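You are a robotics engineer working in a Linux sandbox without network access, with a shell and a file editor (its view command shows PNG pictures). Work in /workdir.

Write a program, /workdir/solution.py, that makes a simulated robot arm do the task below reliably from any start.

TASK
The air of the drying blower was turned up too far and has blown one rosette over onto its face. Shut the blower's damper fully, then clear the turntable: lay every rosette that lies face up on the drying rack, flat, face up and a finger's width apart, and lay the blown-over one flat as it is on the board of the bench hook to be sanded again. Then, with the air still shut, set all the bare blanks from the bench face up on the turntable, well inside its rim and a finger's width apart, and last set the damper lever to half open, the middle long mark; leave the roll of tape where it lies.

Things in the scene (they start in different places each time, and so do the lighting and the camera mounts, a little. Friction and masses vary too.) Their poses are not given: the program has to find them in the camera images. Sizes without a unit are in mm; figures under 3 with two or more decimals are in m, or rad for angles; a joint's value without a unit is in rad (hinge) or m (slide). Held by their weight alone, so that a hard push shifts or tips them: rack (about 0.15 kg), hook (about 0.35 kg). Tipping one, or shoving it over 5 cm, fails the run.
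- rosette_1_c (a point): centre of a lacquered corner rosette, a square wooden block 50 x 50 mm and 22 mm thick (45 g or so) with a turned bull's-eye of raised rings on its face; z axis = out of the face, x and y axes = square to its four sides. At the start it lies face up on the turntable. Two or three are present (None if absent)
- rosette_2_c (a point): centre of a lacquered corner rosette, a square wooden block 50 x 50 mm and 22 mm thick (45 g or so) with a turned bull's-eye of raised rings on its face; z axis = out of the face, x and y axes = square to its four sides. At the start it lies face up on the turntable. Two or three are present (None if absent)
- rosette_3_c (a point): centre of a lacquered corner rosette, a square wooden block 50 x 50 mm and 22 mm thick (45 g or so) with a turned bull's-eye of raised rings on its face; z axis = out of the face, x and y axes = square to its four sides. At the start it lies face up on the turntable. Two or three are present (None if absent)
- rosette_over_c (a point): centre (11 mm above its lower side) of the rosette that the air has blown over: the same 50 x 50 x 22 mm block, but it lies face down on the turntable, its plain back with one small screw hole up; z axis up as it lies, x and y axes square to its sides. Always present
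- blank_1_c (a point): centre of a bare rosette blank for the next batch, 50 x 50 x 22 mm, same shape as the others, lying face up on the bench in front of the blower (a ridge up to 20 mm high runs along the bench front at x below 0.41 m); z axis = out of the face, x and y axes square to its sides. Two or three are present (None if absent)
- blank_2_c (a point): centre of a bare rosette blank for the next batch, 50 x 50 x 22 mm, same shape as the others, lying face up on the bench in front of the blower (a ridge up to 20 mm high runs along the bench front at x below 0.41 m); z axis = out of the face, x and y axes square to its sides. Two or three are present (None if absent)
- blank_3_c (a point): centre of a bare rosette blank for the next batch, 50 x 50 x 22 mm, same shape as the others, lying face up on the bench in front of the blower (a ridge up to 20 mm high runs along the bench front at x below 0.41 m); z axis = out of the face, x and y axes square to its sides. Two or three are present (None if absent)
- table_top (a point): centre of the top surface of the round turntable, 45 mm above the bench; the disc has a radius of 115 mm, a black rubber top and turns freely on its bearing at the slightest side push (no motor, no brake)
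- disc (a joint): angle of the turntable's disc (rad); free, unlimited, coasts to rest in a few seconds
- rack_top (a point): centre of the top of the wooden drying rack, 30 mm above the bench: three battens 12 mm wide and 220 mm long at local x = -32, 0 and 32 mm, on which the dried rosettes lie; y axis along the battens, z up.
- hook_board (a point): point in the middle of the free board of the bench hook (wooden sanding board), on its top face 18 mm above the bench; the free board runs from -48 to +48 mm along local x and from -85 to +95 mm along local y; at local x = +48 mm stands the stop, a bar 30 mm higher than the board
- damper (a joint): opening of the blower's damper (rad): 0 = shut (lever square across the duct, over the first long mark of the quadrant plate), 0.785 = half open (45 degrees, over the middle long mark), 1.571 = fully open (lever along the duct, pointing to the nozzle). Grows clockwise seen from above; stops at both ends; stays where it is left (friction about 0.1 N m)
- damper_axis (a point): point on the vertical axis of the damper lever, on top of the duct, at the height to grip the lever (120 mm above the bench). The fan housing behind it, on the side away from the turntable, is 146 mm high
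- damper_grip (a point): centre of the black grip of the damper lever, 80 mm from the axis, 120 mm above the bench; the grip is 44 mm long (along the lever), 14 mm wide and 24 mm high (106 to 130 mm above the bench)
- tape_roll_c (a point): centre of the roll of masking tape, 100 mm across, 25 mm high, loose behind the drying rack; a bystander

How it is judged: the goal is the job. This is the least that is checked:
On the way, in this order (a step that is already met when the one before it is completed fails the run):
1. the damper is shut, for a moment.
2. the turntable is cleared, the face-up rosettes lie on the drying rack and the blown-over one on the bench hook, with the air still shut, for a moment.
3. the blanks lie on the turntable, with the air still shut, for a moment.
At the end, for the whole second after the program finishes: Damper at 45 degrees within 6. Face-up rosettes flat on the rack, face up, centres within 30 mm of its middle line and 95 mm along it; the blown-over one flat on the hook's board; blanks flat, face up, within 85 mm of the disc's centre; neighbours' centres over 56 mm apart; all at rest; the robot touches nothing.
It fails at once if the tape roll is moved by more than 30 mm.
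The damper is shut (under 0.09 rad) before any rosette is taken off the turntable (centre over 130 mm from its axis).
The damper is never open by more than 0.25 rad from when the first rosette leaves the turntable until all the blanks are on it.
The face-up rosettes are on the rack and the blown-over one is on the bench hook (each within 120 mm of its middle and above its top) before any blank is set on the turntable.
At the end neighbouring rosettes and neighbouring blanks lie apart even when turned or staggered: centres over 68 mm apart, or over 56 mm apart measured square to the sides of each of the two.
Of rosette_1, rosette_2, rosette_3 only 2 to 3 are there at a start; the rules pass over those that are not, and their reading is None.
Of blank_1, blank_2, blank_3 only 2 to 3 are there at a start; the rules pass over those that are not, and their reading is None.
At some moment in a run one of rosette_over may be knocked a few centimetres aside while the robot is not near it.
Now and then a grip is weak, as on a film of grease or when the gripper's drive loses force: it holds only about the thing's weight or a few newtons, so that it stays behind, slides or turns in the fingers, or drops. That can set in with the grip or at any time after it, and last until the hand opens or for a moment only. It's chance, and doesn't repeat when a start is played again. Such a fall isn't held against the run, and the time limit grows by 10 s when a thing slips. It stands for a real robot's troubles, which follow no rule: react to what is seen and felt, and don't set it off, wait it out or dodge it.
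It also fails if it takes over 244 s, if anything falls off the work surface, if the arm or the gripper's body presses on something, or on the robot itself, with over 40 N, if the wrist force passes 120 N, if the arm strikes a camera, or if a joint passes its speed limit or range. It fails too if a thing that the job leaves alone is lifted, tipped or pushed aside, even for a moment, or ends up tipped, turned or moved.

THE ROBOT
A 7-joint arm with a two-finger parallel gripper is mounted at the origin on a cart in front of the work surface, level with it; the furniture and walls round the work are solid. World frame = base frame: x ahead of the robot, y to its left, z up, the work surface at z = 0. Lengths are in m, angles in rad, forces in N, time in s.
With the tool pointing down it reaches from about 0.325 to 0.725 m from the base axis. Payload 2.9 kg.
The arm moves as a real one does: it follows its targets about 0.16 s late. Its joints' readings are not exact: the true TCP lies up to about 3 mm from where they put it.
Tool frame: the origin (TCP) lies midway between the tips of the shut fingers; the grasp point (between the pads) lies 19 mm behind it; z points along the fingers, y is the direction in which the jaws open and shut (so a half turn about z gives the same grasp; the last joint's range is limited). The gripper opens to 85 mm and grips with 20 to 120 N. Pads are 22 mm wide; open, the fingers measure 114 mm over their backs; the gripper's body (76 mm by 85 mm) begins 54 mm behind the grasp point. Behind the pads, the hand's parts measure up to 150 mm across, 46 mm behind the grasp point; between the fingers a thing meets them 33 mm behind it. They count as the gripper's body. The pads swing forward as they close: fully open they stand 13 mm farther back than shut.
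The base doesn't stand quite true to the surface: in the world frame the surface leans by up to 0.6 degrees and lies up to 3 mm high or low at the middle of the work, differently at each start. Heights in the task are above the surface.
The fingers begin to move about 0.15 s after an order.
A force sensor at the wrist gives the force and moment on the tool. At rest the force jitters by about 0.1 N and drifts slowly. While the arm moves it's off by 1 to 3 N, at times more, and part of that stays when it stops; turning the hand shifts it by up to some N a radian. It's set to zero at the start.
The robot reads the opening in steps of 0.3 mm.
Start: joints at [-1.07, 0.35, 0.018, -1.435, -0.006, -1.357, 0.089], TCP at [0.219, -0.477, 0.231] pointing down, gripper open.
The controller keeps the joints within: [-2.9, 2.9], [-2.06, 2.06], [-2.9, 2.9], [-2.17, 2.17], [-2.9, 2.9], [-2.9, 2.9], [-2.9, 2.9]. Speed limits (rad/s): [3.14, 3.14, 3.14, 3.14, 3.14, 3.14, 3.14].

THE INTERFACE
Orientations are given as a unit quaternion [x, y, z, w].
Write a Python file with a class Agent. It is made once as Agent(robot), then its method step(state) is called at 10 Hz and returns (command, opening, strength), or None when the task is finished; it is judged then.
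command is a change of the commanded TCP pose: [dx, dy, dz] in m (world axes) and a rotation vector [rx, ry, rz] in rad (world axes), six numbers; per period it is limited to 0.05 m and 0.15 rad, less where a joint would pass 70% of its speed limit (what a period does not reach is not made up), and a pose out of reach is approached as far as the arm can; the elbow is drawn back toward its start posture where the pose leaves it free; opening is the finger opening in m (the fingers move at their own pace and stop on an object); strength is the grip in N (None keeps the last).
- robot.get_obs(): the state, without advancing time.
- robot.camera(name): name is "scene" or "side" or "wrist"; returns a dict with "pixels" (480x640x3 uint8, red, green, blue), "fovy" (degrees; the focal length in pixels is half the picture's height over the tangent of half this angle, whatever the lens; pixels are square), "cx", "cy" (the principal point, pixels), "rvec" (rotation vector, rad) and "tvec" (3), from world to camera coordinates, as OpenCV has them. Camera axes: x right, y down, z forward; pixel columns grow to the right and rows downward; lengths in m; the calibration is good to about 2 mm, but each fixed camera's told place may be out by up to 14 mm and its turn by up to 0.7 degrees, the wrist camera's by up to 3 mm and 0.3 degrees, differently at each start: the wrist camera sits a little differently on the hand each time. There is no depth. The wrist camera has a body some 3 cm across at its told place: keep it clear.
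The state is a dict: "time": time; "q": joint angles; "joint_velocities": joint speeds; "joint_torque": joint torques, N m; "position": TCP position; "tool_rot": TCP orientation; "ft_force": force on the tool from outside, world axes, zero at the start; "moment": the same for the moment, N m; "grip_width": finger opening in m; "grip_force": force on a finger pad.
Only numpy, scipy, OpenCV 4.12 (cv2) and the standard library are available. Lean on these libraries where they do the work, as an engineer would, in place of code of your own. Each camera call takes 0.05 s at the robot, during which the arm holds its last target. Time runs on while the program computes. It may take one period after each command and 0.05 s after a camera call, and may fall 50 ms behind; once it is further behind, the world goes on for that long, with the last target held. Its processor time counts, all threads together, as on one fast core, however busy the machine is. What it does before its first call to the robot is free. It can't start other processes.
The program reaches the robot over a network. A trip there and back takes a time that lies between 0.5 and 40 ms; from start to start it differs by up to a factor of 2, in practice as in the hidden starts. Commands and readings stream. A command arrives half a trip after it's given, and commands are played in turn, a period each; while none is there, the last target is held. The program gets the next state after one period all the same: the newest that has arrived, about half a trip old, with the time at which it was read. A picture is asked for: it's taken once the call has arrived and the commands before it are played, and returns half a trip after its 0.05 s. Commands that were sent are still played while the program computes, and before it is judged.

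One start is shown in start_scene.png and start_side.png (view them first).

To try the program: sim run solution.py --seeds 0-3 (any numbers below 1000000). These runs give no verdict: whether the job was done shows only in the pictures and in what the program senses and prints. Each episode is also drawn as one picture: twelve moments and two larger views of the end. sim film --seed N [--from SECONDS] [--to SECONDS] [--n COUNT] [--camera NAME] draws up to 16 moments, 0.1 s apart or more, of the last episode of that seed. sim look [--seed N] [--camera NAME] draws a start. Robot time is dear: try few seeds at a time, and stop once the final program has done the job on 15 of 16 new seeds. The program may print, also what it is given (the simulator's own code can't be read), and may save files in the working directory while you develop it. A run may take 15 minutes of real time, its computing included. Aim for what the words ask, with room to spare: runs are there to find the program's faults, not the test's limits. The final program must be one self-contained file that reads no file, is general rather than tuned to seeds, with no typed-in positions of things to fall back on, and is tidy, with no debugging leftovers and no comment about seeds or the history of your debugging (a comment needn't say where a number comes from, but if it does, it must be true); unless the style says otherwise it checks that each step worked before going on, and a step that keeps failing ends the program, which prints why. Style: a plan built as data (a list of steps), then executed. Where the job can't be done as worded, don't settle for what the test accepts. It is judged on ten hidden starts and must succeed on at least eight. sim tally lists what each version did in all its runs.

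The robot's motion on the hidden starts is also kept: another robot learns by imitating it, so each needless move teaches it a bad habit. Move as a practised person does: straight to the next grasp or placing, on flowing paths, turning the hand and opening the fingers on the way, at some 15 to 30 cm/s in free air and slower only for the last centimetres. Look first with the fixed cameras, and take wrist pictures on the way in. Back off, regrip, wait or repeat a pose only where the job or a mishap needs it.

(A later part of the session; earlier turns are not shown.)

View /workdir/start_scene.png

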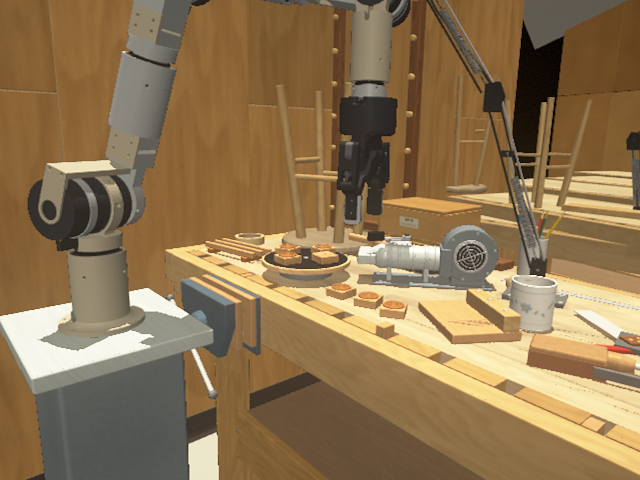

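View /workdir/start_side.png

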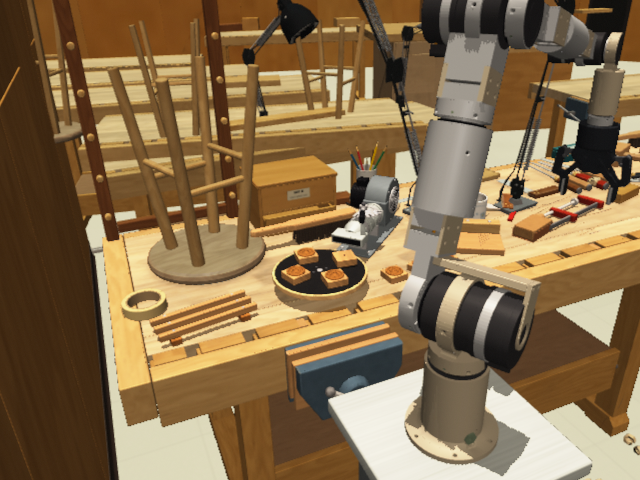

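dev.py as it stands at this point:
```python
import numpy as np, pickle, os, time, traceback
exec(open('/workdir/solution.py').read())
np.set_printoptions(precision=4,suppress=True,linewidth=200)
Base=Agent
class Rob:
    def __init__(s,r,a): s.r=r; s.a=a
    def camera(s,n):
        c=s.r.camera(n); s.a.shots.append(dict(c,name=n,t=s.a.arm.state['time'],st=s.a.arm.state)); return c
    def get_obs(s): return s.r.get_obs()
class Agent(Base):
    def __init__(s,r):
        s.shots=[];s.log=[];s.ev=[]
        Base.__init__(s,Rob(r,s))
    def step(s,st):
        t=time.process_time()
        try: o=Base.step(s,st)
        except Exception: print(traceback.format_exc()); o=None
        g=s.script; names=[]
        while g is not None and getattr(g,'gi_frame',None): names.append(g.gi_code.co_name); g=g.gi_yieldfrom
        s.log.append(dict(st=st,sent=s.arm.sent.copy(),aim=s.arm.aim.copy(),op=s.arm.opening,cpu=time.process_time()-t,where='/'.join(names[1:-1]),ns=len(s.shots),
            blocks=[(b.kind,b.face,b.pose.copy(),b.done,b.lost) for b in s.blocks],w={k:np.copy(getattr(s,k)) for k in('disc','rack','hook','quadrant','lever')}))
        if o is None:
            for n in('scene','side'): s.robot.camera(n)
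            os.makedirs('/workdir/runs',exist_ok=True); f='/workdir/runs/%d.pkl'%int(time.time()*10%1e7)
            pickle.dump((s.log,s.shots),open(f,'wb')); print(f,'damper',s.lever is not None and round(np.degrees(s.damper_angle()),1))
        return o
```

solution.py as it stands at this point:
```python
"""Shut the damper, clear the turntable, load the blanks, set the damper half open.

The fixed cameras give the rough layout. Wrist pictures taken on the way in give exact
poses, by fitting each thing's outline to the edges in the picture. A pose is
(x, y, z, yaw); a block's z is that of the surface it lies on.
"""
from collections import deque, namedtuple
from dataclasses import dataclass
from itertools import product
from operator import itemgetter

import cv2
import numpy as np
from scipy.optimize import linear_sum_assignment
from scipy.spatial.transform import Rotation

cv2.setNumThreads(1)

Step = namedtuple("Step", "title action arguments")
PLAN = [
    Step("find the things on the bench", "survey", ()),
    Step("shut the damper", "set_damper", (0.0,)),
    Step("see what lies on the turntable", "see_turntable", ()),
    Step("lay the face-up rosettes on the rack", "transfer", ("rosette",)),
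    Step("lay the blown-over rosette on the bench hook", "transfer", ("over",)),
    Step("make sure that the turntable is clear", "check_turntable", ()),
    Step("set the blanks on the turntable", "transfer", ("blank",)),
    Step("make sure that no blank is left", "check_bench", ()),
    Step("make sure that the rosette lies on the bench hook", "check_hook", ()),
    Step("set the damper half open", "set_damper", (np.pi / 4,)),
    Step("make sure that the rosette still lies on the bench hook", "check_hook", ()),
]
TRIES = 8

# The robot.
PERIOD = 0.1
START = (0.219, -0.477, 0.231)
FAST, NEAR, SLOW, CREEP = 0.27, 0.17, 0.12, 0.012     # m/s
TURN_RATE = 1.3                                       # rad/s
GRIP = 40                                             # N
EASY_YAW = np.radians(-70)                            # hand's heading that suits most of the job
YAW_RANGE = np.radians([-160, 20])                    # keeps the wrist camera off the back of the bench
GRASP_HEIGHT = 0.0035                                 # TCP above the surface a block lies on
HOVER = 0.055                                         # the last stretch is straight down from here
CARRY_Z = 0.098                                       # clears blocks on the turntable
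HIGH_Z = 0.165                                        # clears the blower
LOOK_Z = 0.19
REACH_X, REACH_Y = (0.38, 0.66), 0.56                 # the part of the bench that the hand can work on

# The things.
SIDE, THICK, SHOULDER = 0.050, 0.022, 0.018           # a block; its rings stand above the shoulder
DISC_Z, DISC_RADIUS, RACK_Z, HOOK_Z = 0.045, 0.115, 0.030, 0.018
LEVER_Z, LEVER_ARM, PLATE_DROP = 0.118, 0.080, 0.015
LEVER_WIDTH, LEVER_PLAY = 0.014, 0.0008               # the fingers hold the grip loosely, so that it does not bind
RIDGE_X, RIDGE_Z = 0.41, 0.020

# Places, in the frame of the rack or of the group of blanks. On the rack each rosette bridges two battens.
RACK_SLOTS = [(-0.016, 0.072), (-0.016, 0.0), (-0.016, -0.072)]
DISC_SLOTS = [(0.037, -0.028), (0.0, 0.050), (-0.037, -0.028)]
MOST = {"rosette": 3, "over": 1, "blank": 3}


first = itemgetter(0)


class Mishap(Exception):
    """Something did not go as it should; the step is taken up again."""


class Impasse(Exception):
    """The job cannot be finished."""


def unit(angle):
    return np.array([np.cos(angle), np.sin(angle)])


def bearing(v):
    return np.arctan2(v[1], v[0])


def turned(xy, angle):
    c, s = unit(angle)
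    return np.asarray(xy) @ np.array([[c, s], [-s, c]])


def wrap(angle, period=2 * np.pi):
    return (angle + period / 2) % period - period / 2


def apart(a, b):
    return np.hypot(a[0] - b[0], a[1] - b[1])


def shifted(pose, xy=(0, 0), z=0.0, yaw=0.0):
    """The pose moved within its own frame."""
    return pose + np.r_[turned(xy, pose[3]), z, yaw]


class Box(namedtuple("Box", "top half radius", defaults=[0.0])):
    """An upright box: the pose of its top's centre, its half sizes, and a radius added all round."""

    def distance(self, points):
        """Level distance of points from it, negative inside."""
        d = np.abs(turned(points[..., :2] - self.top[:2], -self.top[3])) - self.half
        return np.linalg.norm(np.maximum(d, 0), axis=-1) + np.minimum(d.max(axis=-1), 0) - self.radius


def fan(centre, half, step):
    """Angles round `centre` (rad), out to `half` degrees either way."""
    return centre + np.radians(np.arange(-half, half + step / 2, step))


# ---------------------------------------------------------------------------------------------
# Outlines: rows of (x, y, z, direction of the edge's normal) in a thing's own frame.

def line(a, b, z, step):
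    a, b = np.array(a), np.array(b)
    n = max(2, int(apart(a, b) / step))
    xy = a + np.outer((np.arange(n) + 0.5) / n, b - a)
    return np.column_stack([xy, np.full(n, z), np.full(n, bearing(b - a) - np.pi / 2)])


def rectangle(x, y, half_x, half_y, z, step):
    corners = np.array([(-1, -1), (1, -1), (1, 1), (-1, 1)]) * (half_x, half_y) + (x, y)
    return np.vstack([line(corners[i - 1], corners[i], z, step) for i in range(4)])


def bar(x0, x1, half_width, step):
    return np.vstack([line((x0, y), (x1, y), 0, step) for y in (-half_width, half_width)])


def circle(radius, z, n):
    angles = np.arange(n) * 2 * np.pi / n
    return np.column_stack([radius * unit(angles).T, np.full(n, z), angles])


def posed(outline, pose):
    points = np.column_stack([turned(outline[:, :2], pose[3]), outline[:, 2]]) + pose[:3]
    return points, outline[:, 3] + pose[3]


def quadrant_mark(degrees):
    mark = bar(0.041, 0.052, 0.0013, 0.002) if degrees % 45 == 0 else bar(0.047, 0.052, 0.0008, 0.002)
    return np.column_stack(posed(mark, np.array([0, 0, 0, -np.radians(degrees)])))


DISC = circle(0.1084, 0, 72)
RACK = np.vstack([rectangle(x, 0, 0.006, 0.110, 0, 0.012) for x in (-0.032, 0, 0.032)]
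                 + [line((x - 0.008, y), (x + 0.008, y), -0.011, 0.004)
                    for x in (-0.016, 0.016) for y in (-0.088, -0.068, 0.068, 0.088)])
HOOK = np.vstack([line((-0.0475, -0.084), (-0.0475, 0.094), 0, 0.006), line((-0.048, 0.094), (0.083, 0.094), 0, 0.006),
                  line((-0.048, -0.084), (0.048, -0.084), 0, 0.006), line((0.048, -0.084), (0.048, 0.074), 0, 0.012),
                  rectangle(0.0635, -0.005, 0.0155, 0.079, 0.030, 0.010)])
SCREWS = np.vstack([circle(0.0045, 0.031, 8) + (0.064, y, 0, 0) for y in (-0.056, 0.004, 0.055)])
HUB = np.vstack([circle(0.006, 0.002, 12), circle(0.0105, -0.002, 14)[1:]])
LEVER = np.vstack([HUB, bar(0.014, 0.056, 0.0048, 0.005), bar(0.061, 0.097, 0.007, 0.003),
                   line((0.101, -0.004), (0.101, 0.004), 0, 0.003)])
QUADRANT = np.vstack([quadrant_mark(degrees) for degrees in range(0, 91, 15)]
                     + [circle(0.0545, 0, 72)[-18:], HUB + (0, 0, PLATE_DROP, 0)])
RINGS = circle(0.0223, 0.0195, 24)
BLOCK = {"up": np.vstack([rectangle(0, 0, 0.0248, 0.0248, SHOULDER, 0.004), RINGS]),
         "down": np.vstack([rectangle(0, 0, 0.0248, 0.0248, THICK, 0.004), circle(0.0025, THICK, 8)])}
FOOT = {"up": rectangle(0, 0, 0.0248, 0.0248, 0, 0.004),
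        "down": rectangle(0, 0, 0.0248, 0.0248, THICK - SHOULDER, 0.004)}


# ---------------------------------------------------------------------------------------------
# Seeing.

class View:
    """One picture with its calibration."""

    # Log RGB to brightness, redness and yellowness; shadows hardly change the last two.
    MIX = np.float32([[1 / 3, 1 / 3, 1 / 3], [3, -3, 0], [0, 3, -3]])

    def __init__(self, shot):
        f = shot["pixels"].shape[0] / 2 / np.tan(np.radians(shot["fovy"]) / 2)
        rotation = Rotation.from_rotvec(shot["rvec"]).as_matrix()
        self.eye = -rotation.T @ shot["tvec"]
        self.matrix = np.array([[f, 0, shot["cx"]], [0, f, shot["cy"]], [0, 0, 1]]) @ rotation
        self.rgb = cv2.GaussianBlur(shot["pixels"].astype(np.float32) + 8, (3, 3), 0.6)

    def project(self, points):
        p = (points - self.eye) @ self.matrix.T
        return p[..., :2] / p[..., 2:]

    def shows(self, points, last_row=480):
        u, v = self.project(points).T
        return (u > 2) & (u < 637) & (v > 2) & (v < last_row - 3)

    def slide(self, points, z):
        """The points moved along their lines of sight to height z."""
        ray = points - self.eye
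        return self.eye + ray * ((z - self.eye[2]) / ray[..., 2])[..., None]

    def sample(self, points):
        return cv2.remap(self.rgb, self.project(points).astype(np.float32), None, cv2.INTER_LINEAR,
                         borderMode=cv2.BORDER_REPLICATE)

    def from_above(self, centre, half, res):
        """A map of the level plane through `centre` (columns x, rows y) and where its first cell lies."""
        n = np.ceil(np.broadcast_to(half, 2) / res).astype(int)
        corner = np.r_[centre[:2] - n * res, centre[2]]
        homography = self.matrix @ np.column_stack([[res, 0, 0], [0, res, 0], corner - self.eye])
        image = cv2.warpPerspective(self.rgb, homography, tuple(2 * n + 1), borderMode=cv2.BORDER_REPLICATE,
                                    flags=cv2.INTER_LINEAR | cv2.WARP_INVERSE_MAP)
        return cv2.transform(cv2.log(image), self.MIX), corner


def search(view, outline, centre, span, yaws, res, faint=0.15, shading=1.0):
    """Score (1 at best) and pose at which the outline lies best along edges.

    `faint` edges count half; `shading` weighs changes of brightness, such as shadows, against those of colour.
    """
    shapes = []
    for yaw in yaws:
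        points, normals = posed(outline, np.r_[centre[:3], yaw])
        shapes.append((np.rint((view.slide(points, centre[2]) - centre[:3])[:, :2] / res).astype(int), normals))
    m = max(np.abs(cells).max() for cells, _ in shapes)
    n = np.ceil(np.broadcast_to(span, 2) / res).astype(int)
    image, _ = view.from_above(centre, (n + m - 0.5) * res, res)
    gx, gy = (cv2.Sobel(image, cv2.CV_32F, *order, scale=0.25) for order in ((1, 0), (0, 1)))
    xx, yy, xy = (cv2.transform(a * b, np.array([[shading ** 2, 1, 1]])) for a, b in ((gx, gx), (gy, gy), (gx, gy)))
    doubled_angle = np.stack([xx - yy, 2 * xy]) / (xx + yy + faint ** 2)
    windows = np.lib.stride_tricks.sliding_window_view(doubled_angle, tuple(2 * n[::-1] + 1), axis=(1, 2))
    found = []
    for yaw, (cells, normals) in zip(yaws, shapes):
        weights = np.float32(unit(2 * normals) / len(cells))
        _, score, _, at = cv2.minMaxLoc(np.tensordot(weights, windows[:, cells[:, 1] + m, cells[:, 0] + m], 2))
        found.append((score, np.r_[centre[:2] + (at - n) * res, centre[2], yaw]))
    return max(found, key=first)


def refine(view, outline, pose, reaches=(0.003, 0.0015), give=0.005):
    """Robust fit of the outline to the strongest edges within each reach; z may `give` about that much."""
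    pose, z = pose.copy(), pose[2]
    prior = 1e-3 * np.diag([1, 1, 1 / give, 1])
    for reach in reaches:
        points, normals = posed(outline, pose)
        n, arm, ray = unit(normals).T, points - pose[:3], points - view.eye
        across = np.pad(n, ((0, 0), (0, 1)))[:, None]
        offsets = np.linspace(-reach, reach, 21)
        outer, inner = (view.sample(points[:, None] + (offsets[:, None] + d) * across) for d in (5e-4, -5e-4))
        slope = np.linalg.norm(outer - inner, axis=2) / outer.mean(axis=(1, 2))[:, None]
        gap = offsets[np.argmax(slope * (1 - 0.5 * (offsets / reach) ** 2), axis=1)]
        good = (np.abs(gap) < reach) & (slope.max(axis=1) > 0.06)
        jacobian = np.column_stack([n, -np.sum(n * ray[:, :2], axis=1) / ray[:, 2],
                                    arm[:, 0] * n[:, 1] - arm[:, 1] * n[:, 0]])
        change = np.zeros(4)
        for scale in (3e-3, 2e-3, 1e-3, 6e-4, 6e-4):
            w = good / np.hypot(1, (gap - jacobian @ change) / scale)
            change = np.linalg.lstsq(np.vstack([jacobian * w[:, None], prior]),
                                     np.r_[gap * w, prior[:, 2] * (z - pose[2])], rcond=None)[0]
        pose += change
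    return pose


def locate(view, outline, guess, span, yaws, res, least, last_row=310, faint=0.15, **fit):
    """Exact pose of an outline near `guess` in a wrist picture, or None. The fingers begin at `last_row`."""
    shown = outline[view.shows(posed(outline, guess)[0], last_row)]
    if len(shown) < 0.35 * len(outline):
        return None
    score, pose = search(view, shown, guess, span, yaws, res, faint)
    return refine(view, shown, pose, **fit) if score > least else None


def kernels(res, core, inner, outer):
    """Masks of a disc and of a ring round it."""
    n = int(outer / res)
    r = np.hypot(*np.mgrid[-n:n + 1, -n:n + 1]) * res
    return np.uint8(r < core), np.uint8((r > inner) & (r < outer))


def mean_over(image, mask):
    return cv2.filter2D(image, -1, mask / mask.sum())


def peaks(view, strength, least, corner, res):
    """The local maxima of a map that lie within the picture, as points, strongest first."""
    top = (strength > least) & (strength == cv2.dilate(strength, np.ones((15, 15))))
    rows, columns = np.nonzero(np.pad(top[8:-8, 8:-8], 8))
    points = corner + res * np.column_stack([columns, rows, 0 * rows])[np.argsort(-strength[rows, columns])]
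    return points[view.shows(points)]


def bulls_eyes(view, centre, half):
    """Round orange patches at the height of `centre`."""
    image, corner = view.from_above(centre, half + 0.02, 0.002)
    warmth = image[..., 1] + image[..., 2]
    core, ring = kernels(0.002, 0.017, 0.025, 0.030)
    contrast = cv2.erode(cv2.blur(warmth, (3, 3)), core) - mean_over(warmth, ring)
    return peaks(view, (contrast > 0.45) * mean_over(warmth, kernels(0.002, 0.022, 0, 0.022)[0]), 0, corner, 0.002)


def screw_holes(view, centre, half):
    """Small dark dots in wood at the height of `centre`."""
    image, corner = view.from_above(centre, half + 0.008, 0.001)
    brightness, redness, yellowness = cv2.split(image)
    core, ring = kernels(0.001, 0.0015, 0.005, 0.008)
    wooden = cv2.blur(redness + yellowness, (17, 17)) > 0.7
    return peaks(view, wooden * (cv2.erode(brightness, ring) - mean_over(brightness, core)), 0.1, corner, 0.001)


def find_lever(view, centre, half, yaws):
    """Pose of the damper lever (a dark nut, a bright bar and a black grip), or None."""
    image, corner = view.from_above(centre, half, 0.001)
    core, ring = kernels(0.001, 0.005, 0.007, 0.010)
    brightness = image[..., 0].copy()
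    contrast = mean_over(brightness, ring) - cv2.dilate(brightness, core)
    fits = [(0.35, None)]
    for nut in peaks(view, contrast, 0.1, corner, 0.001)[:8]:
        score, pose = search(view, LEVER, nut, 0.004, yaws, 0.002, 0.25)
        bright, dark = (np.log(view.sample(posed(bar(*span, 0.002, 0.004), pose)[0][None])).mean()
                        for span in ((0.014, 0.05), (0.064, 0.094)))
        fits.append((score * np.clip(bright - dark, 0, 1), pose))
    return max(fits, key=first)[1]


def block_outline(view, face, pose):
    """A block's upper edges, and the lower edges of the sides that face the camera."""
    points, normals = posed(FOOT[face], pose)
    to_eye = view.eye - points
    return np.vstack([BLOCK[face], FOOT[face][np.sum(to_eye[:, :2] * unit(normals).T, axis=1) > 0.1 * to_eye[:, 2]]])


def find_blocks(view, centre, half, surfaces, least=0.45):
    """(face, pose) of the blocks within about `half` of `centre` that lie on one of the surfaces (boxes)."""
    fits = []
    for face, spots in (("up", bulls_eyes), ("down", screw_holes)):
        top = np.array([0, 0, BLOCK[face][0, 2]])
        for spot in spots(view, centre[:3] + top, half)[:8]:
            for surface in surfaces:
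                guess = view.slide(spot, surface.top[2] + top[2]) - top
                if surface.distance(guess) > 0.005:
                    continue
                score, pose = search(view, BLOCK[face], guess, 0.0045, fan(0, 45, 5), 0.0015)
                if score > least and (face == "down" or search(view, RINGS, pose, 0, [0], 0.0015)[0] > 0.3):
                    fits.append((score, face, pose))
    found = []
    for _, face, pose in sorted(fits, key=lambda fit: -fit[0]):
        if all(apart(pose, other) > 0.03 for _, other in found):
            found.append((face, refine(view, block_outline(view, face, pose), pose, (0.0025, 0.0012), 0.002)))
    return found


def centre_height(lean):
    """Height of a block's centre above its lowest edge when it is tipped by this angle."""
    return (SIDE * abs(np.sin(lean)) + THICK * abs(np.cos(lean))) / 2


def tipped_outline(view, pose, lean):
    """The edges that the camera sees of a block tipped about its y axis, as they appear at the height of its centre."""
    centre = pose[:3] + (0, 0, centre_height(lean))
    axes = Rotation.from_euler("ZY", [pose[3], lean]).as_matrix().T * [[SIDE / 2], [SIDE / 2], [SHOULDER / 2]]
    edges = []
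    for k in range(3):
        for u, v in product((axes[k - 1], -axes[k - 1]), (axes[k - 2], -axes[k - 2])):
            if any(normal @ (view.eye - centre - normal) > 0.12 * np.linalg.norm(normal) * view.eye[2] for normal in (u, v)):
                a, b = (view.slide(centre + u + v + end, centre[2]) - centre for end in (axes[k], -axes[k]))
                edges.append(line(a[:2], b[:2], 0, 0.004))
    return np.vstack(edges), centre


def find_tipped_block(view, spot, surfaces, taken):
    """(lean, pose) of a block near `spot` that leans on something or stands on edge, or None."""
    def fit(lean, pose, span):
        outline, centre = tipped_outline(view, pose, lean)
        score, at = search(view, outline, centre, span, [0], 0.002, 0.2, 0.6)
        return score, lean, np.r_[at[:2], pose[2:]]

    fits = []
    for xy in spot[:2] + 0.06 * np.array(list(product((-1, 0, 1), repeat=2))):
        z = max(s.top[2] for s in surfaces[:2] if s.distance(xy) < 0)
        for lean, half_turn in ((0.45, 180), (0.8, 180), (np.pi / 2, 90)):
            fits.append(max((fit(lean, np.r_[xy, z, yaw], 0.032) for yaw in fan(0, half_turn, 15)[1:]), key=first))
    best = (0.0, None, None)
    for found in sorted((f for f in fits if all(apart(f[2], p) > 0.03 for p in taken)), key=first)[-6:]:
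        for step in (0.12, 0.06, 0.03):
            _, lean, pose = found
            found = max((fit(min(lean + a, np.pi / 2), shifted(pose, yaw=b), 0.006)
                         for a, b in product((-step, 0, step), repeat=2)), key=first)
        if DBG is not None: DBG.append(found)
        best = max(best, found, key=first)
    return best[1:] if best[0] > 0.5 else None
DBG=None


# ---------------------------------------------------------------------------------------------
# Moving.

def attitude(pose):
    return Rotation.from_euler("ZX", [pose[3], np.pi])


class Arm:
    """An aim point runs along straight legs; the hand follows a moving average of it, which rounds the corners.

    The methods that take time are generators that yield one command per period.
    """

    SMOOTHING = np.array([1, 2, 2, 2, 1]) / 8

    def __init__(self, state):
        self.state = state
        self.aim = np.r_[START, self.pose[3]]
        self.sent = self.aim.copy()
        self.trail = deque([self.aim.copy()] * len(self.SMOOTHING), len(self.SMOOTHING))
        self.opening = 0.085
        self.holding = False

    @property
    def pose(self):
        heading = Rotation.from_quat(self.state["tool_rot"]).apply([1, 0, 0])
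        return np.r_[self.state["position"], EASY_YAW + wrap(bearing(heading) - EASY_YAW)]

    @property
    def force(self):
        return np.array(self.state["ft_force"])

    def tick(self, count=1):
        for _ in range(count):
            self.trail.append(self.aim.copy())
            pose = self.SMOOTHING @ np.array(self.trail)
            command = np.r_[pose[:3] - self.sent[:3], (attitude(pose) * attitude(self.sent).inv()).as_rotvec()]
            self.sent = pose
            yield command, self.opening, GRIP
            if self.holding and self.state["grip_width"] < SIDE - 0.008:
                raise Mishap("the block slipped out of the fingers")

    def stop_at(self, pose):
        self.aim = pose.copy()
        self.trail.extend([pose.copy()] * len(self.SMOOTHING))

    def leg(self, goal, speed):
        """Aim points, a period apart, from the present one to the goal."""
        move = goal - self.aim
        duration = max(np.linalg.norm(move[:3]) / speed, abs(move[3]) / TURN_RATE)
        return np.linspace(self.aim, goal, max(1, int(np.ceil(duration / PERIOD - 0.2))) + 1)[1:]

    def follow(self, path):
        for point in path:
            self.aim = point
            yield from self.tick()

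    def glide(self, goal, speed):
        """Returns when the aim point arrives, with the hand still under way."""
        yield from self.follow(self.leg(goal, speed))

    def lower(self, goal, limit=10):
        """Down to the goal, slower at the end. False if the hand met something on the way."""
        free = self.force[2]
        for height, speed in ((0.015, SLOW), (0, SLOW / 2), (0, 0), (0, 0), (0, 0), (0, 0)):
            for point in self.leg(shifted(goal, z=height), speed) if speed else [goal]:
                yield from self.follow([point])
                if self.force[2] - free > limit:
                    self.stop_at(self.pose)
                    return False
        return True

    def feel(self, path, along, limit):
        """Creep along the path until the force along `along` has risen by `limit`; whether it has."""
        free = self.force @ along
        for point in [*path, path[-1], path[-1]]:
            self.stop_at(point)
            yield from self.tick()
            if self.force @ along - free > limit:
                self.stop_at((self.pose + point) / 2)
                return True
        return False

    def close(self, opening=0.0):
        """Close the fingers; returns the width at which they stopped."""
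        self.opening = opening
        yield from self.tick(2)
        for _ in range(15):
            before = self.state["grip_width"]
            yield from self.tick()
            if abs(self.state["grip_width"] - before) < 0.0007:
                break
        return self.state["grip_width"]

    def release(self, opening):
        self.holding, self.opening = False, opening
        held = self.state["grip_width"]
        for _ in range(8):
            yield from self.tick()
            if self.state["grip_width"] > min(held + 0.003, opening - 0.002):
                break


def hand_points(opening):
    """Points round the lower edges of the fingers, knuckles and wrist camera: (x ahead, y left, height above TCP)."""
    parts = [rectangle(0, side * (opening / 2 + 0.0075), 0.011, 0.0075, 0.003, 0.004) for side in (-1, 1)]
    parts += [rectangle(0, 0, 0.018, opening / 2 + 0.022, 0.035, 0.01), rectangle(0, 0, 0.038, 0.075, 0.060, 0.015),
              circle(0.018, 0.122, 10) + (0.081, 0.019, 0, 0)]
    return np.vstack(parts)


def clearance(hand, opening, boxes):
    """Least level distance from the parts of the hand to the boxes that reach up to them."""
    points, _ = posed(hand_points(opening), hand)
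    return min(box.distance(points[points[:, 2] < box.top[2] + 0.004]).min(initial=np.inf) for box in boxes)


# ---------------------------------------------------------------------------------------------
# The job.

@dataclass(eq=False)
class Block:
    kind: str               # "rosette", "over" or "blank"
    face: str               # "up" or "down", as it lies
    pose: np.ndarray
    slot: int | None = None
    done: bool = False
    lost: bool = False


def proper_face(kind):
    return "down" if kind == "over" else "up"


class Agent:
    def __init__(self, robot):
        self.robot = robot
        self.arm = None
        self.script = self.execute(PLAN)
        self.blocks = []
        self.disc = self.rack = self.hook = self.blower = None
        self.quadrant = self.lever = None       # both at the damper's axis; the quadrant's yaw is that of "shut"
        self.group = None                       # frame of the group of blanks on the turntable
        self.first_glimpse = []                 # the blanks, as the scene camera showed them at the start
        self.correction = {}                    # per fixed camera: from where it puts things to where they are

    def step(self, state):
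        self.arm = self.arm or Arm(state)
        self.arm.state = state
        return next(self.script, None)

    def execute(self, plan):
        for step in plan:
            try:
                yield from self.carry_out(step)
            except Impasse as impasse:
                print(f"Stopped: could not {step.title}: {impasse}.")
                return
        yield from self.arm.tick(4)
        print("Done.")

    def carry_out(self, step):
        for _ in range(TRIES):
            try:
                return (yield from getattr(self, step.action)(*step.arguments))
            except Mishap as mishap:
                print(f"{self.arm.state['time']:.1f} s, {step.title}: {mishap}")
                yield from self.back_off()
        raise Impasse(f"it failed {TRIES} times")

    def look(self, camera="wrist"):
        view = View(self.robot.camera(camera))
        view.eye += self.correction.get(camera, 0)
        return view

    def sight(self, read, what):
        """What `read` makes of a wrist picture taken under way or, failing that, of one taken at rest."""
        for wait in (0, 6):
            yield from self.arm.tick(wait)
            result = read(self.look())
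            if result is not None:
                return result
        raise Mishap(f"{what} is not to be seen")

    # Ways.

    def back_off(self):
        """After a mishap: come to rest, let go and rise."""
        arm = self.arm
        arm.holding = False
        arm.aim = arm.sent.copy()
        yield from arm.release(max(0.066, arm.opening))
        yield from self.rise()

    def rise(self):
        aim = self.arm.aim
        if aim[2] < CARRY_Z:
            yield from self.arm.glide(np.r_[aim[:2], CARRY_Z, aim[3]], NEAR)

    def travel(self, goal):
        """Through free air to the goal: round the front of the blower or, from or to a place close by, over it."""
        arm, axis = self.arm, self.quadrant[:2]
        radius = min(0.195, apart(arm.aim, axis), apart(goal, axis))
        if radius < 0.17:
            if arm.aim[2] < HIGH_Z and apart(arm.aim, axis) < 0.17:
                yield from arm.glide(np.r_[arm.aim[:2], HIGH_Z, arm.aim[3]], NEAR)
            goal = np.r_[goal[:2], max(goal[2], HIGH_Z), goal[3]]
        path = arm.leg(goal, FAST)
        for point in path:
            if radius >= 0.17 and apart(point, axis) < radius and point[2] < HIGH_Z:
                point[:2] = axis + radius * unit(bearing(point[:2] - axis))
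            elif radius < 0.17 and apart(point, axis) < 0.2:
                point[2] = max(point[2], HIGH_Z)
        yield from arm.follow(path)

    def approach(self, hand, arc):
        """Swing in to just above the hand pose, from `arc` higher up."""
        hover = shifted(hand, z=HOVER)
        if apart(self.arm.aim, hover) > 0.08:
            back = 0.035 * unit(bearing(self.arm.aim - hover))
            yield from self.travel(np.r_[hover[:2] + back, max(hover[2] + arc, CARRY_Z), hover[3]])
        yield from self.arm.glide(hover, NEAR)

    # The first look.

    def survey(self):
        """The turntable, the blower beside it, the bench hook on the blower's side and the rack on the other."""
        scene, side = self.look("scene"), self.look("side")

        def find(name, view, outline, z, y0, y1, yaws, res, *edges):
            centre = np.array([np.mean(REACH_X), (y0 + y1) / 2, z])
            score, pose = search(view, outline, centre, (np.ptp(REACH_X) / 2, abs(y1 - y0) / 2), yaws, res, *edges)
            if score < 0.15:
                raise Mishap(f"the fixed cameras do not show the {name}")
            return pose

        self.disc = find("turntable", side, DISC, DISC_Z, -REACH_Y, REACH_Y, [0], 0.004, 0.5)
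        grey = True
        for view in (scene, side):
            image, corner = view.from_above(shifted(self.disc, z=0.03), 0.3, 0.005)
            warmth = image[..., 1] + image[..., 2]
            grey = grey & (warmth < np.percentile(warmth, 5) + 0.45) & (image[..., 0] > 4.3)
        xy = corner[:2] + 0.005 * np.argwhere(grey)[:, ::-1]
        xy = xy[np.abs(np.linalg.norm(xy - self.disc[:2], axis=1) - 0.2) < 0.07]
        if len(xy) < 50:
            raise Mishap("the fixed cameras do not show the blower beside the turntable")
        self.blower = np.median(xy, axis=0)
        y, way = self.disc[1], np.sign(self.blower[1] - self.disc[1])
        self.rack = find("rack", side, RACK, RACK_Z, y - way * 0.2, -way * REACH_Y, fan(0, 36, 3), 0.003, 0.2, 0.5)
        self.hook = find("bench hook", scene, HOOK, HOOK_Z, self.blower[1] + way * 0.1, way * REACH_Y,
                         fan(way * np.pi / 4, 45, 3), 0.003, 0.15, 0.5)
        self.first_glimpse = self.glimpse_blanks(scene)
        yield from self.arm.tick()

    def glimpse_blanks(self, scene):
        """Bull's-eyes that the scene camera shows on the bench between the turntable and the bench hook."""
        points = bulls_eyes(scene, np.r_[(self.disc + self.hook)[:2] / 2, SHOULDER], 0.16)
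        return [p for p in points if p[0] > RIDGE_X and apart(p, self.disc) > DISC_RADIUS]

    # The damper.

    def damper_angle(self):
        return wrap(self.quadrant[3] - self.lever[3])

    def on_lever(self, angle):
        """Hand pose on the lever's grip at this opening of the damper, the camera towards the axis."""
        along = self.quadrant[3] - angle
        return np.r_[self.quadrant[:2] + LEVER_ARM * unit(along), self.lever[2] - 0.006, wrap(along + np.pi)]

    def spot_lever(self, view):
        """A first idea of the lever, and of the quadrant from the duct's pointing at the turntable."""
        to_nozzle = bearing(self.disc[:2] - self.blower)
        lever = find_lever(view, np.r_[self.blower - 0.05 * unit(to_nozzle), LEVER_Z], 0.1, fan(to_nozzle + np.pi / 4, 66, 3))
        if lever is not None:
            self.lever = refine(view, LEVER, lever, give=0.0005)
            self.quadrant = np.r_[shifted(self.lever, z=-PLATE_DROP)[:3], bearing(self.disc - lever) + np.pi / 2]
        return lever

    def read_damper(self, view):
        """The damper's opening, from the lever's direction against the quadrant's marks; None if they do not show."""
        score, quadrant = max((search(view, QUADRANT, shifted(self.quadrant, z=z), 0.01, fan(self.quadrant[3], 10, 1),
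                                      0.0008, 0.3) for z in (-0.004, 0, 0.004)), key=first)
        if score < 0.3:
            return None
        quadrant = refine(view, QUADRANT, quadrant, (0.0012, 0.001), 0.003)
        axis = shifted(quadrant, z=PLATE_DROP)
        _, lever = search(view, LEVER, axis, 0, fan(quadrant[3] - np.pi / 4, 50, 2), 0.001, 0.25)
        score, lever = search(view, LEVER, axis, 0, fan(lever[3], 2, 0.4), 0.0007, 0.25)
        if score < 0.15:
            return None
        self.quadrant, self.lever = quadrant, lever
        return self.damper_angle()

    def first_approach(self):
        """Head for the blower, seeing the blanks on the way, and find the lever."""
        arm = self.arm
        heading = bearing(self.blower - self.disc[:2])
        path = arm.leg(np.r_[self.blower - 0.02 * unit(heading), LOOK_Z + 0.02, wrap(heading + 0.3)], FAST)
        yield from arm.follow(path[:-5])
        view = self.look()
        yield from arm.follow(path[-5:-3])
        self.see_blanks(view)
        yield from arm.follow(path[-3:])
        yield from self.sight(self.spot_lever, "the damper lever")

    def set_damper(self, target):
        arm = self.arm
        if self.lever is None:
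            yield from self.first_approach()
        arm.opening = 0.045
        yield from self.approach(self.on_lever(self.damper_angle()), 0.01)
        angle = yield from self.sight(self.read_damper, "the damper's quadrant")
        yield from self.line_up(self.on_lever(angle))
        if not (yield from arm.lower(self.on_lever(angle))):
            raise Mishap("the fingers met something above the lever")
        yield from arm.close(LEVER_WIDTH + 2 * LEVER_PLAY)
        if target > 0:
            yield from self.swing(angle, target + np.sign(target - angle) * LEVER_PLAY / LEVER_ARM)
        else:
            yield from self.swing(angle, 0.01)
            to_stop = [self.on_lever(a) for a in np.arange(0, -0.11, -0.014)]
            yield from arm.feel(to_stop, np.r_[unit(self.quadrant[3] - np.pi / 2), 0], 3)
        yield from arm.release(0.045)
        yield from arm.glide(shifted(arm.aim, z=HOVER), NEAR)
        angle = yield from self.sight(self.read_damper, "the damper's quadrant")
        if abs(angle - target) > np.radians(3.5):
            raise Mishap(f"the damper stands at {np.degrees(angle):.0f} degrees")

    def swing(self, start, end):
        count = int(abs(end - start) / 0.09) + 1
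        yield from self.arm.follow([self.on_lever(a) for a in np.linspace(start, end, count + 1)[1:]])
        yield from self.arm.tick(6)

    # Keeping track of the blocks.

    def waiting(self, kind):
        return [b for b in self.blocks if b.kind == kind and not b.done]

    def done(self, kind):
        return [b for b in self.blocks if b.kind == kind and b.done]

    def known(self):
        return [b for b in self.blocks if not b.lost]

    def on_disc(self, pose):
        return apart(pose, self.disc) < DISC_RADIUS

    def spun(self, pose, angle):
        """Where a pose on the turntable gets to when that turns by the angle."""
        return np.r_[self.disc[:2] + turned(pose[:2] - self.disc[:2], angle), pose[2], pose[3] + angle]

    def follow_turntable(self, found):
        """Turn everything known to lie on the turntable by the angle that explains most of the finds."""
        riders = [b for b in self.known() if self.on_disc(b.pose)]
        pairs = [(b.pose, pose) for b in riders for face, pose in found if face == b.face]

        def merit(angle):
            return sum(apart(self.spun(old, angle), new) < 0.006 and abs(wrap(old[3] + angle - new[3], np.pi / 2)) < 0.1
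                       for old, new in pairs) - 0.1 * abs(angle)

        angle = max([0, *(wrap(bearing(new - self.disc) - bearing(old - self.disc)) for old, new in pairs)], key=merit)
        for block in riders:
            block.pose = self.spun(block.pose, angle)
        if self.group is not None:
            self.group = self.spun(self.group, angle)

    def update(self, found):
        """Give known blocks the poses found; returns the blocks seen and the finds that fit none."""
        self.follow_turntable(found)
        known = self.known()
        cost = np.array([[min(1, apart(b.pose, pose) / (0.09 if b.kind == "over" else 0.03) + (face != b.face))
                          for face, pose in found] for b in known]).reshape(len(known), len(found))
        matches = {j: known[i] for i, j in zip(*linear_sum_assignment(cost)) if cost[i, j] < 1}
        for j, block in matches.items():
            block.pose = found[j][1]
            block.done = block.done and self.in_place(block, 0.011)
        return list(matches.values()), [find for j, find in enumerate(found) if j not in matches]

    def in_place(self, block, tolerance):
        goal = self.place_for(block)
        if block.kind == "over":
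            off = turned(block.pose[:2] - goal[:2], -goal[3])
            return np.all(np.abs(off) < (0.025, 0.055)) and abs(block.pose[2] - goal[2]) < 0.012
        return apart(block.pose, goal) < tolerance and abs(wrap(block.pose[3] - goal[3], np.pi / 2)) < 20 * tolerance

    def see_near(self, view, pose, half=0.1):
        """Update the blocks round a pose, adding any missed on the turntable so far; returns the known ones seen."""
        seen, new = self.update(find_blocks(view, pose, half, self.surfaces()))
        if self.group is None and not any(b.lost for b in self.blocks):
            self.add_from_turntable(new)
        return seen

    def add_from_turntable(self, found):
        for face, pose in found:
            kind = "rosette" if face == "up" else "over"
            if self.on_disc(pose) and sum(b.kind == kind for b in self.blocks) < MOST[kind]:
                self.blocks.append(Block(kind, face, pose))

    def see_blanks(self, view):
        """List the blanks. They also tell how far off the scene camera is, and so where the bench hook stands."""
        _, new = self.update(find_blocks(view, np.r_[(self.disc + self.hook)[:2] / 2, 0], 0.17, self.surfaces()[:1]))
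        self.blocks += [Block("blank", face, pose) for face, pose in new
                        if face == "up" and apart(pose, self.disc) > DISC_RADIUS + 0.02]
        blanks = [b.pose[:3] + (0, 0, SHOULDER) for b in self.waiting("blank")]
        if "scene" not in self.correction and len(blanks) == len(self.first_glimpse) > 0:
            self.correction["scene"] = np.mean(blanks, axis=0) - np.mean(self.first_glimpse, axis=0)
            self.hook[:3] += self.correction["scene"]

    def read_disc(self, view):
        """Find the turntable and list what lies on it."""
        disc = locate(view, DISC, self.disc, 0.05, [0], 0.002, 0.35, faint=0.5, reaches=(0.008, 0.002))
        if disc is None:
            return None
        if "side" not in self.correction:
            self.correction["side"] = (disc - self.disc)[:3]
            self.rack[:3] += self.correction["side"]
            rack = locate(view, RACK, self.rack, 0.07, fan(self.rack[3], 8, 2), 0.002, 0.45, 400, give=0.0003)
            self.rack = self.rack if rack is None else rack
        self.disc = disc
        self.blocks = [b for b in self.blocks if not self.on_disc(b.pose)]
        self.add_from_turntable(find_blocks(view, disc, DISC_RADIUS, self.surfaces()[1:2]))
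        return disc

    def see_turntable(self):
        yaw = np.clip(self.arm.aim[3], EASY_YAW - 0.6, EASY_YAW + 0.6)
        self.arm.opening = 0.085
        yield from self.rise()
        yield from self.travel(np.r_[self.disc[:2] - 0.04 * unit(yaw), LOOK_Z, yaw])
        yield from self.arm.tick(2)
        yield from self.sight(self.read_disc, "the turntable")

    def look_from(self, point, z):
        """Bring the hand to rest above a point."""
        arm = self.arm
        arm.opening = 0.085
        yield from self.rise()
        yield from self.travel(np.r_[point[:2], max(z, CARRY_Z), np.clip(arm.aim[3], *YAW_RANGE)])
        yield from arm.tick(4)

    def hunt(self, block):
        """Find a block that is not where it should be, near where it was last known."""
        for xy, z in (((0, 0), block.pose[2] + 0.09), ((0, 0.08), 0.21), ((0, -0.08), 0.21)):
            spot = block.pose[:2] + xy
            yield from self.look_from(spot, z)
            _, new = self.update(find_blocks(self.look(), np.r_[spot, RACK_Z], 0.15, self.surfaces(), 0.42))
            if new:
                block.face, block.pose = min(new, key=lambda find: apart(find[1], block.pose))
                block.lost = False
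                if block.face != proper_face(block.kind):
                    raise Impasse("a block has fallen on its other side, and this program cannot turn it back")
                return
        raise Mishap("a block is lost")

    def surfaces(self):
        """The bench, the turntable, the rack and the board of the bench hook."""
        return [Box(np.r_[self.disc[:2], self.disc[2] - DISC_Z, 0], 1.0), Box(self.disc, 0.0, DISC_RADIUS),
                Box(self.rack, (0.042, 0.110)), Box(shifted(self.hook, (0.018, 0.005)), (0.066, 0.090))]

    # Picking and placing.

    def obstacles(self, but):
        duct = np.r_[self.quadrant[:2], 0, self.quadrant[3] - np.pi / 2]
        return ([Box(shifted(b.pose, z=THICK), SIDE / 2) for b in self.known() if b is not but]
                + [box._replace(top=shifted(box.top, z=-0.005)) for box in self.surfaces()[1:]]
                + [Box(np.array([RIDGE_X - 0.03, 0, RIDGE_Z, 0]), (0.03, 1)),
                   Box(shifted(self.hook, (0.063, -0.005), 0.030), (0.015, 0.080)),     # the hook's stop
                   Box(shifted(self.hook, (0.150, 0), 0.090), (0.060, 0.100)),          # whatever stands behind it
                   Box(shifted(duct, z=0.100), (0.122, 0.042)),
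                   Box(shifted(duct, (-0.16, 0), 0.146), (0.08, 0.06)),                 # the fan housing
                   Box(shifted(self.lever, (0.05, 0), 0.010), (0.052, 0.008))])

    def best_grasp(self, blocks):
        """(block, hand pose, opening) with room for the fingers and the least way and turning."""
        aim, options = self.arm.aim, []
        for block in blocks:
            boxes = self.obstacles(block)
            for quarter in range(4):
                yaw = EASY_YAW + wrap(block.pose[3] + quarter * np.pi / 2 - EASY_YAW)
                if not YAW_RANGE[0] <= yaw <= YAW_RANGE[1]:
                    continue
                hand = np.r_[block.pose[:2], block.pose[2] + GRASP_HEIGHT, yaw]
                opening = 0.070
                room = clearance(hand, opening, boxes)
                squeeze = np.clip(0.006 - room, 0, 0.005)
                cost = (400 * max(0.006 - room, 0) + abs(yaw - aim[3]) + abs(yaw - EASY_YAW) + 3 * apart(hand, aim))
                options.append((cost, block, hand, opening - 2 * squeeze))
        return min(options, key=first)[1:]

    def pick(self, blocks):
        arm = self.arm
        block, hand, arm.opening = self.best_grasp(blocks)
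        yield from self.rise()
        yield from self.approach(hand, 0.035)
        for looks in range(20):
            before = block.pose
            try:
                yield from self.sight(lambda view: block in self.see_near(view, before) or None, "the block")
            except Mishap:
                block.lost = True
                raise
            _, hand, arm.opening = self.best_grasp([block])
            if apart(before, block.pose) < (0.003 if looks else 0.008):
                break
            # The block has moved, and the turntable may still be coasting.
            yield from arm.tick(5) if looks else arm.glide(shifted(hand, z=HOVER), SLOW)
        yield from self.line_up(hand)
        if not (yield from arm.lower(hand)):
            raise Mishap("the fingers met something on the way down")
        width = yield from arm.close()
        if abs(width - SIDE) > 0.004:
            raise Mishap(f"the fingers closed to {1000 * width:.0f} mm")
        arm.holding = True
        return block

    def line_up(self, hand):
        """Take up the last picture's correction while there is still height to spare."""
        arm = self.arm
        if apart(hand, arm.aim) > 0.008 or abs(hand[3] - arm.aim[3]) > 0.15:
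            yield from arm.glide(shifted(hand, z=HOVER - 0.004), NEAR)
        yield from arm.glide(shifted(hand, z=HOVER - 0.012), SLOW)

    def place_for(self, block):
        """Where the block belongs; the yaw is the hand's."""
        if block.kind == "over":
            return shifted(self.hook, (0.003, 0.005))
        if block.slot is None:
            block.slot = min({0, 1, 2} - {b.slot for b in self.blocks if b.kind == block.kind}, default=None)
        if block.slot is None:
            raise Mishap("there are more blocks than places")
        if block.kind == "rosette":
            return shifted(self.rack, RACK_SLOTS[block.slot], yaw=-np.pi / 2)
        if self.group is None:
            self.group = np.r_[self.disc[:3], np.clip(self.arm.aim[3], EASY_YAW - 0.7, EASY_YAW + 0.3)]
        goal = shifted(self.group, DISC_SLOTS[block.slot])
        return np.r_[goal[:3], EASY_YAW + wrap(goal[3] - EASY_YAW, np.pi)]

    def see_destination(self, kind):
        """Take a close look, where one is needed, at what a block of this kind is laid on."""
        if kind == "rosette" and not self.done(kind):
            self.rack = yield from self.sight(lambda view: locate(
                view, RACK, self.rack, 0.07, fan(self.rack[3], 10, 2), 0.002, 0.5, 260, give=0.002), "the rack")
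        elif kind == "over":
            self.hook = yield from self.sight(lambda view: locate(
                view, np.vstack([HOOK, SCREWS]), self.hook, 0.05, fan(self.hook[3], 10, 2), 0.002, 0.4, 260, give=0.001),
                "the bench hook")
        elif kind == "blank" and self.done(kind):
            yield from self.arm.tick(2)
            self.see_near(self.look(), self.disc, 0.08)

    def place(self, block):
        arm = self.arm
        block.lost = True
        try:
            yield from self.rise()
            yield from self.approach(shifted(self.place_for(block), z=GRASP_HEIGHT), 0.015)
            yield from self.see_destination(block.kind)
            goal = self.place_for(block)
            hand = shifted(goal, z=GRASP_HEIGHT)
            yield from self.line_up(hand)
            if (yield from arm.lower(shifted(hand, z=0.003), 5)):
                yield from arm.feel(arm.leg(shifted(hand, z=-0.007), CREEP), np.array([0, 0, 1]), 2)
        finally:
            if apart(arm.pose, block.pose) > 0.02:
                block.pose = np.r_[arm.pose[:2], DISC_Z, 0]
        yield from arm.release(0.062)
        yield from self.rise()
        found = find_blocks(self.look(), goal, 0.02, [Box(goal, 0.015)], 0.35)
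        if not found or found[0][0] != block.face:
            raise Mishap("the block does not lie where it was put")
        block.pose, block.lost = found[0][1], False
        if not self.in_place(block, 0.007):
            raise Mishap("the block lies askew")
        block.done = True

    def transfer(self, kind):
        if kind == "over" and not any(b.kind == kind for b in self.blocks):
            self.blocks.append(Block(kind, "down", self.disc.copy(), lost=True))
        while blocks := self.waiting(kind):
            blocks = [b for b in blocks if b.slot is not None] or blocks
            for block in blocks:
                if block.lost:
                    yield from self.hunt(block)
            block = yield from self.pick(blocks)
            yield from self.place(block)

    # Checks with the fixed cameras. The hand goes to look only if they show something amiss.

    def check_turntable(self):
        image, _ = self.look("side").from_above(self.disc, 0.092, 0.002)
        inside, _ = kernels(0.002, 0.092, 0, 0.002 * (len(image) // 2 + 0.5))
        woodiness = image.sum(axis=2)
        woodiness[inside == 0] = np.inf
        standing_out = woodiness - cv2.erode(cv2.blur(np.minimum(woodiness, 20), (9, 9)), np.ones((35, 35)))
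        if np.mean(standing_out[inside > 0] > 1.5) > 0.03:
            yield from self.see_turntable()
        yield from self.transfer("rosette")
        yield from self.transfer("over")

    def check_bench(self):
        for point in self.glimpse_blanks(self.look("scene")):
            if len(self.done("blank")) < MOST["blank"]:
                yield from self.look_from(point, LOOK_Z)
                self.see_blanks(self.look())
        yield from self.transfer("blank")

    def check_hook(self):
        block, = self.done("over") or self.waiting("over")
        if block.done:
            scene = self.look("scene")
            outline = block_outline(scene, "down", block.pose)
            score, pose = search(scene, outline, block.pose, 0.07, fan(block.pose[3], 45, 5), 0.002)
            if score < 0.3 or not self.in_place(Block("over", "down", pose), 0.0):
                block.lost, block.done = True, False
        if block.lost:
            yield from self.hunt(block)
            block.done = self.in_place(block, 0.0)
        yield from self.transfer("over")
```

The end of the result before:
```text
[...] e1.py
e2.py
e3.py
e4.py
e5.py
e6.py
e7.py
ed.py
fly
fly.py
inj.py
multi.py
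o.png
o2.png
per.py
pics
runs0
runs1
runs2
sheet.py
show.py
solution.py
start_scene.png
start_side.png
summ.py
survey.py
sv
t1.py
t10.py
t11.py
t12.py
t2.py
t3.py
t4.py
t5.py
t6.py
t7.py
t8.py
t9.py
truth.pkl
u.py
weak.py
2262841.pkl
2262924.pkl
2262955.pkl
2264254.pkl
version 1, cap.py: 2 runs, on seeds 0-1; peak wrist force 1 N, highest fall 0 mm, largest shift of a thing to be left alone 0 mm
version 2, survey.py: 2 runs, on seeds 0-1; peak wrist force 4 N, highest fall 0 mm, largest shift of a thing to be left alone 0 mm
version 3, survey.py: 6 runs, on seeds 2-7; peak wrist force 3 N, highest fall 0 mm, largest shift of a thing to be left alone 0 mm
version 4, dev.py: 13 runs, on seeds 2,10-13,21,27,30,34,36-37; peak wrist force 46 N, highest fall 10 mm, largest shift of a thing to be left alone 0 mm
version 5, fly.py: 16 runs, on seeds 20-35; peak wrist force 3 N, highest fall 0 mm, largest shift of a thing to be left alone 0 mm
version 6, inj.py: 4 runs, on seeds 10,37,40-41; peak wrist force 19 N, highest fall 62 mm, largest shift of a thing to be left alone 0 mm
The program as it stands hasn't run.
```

```bash
cd /workdir && cp solution.py wip_tipped.py && cat > p.py <<'E'
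exec(open('ed.py').read())
between("def centre_height(lean):","# ---------------------------------------------------------------------------------------------\n# Moving.","")
rep("from itertools import product\n","")
rep("""            block.pose = found[j][1]
            block.done = block.done and self.in_place(block, 0.011)
""","""            if not block.done or apart(block.pose, found[j][1]) > 0.015:
                block.pose = found[j][1]
                block.done = block.done and self.in_place(block, 0.011)
""")
done()
E
python3 p.py && sed -n '/^def find_blocks/,/^class Arm/p' solution.py | tail -15; cat weak.py; sim run dev.py --seeds 100-107
```

```text
    found = []
    for _, face, pose in sorted(fits, key=lambda fit: -fit[0]):
        if all(apart(pose, other) > 0.03 for _, other in found):
            found.append((face, refine(view, block_outline(view, face, pose), pose, (0.0025, 0.0012), 0.002)))
    return found


# ---------------------------------------------------------------------------------------------
# Moving.

def attitude(pose):
    return Rotation.from_euler("ZX", [pose[3], np.pi])


class Arm:
import sys,pickle,numpy as np
n=0
for f in sys.argv[1:]:
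    L,S=pickle.load(open(f,'rb')); k=0; cur=[]
    for l in L+[dict(where='',op=1,st=L[-1]['st'])]:
        if l['op']==0 and ('place' in l['where']): cur.append(l)
        elif cur:
            n+=1; g=np.array([c['st']['grip_force'] for c in cur])
            if g.min()<25: print(f,round(cur[0]['st']['time'],1),' '.join('%.0f'%x for x in g))
            cur=[]
print(n,'carries')
seed 100: ran (78.07 s, 0.27 s of it while the program computed)
  peaks (forces smoothed over 0.04 s; joint_speed as a share of its limit): {'wrist_N': 14.06, 'joint_speed': 0.51}
  printed:
    16.3 s, lay the face-up rosettes on the rack: the block does not lie where it was put
    19.9 s, lay the face-up rosettes on the rack: the block is not to be seen
    27.6 s, lay the face-up rosettes on the rack: the block does not lie where it was put
    34.9 s, lay the face-up rosettes on the rack: the block does not lie where it was put
    43.0 s, lay the face-up rosettes on the rack: the block does not lie where it was put
    50.5 s, lay the face-up rosettes on the rack: the block does not lie where it was put
    69.8 s, lay the face-up rosettes on the rack: the block lies askew
    76.1 s, lay the face-up rosettes on the rack: the block does not lie where it was put
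    Stopped: could not lay the face-up rosettes on the rack: it failed 8 times.
    /workdir/runs/2270459.pkl damper -0.2
seed 101: ran (78.74 s, 0.22 s of it while the program computed)
  peaks (forces smoothed over 0.04 s; joint_speed as a share of its limit): {'wrist_N': 16.82, 'joint_speed': 0.53}
  printed:
    63.8 s, make sure that the rosette lies on the bench hook: the block is not to be seen
    Done.
    /workdir/runs/2270240.pkl damper 43.8
seed 102: ran (60.73 s, 0.23 s of it while the program computed)
  peaks (forces smoothed over 0.04 s; joint_speed as a share of its limit): {'wrist_N': 14.46, 'joint_speed': 0.52}
  printed:
    Done.
    /workdir/runs/2269673.pkl damper 45.0
seed 103: ran (76.68 s, 0.2 s of it while the program computed)
  peaks (forces smoothed over 0.04 s; joint_speed as a share of its limit): {'wrist_N': 14.34, 'joint_speed': 0.48}
  printed:
    55.2 s, make sure that the rosette lies on the bench hook: the block is not to be seen
    57.3 s, make sure that the rosette lies on the bench hook: the block is not to be seen
    59.3 s, make sure that the rosette lies on the bench hook: the block is not to be seen
    71.0 s, set the damper half open: the damper stands at 41 degrees
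    Done.
    /workdir/runs/2270070.pkl damper 41.8
seed 104: ran (61.75 s, 0.21 s of it while the program computed)
  peaks (forces smoothed over 0.04 s; joint_speed as a share of its limit): {'wrist_N': 14.49, 'joint_speed': 0.48}
  printed:
    Done.
    /workdir/runs/2271131.pkl damper 43.8
seed 105: ran (68.46 s, 0.19 s of it while the program computed)
  peaks (forces smoothed over 0.04 s; joint_speed as a share of its limit): {'wrist_N': 10.45, 'joint_speed': 0.5}
  printed:
    Done.
    /workdir/runs/2272189.pkl damper 43.0
seed 106: ran (63.28 s, 0.21 s of it while the program computed)
  peaks (forces smoothed over 0.04 s; joint_speed as a share of its limit): {'wrist_N': 11.61, 'joint_speed': 0.5}
  printed:
    20.3 s, lay the face-up rosettes on the rack: the block slipped out of the fingers
    Done.
    /workdir/runs/2271778.pkl damper 43.0
seed 107: ran (61.61 s, 0.15 s of it while the program computed)
  peaks (forces smoothed over 0.04 s; joint_speed as a share of its limit): {'wrist_N': 16.15, 'joint_speed': 0.49}
  printed:
    Done.
    /workdir/runs/2271908.pkl damper 45.0
seed 100 drawn, picture: /workdir/pics/film_51_100.png
seed 101 drawn, picture: /workdir/pics/film_51_101.png
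seed 102 drawn, picture: /workdir/pics/film_51_102.png
seed 103 drawn, picture: /workdir/pics/film_51_103.png
seed 104 drawn, picture: /workdir/pics/film_51_104.png
seed 105 drawn, picture: /workdir/pics/film_51_105.png
seed 106 drawn, picture: /workdir/pics/film_51_106.png
seed 107 drawn, picture: /workdir/pics/film_51_107.png
8 run
```

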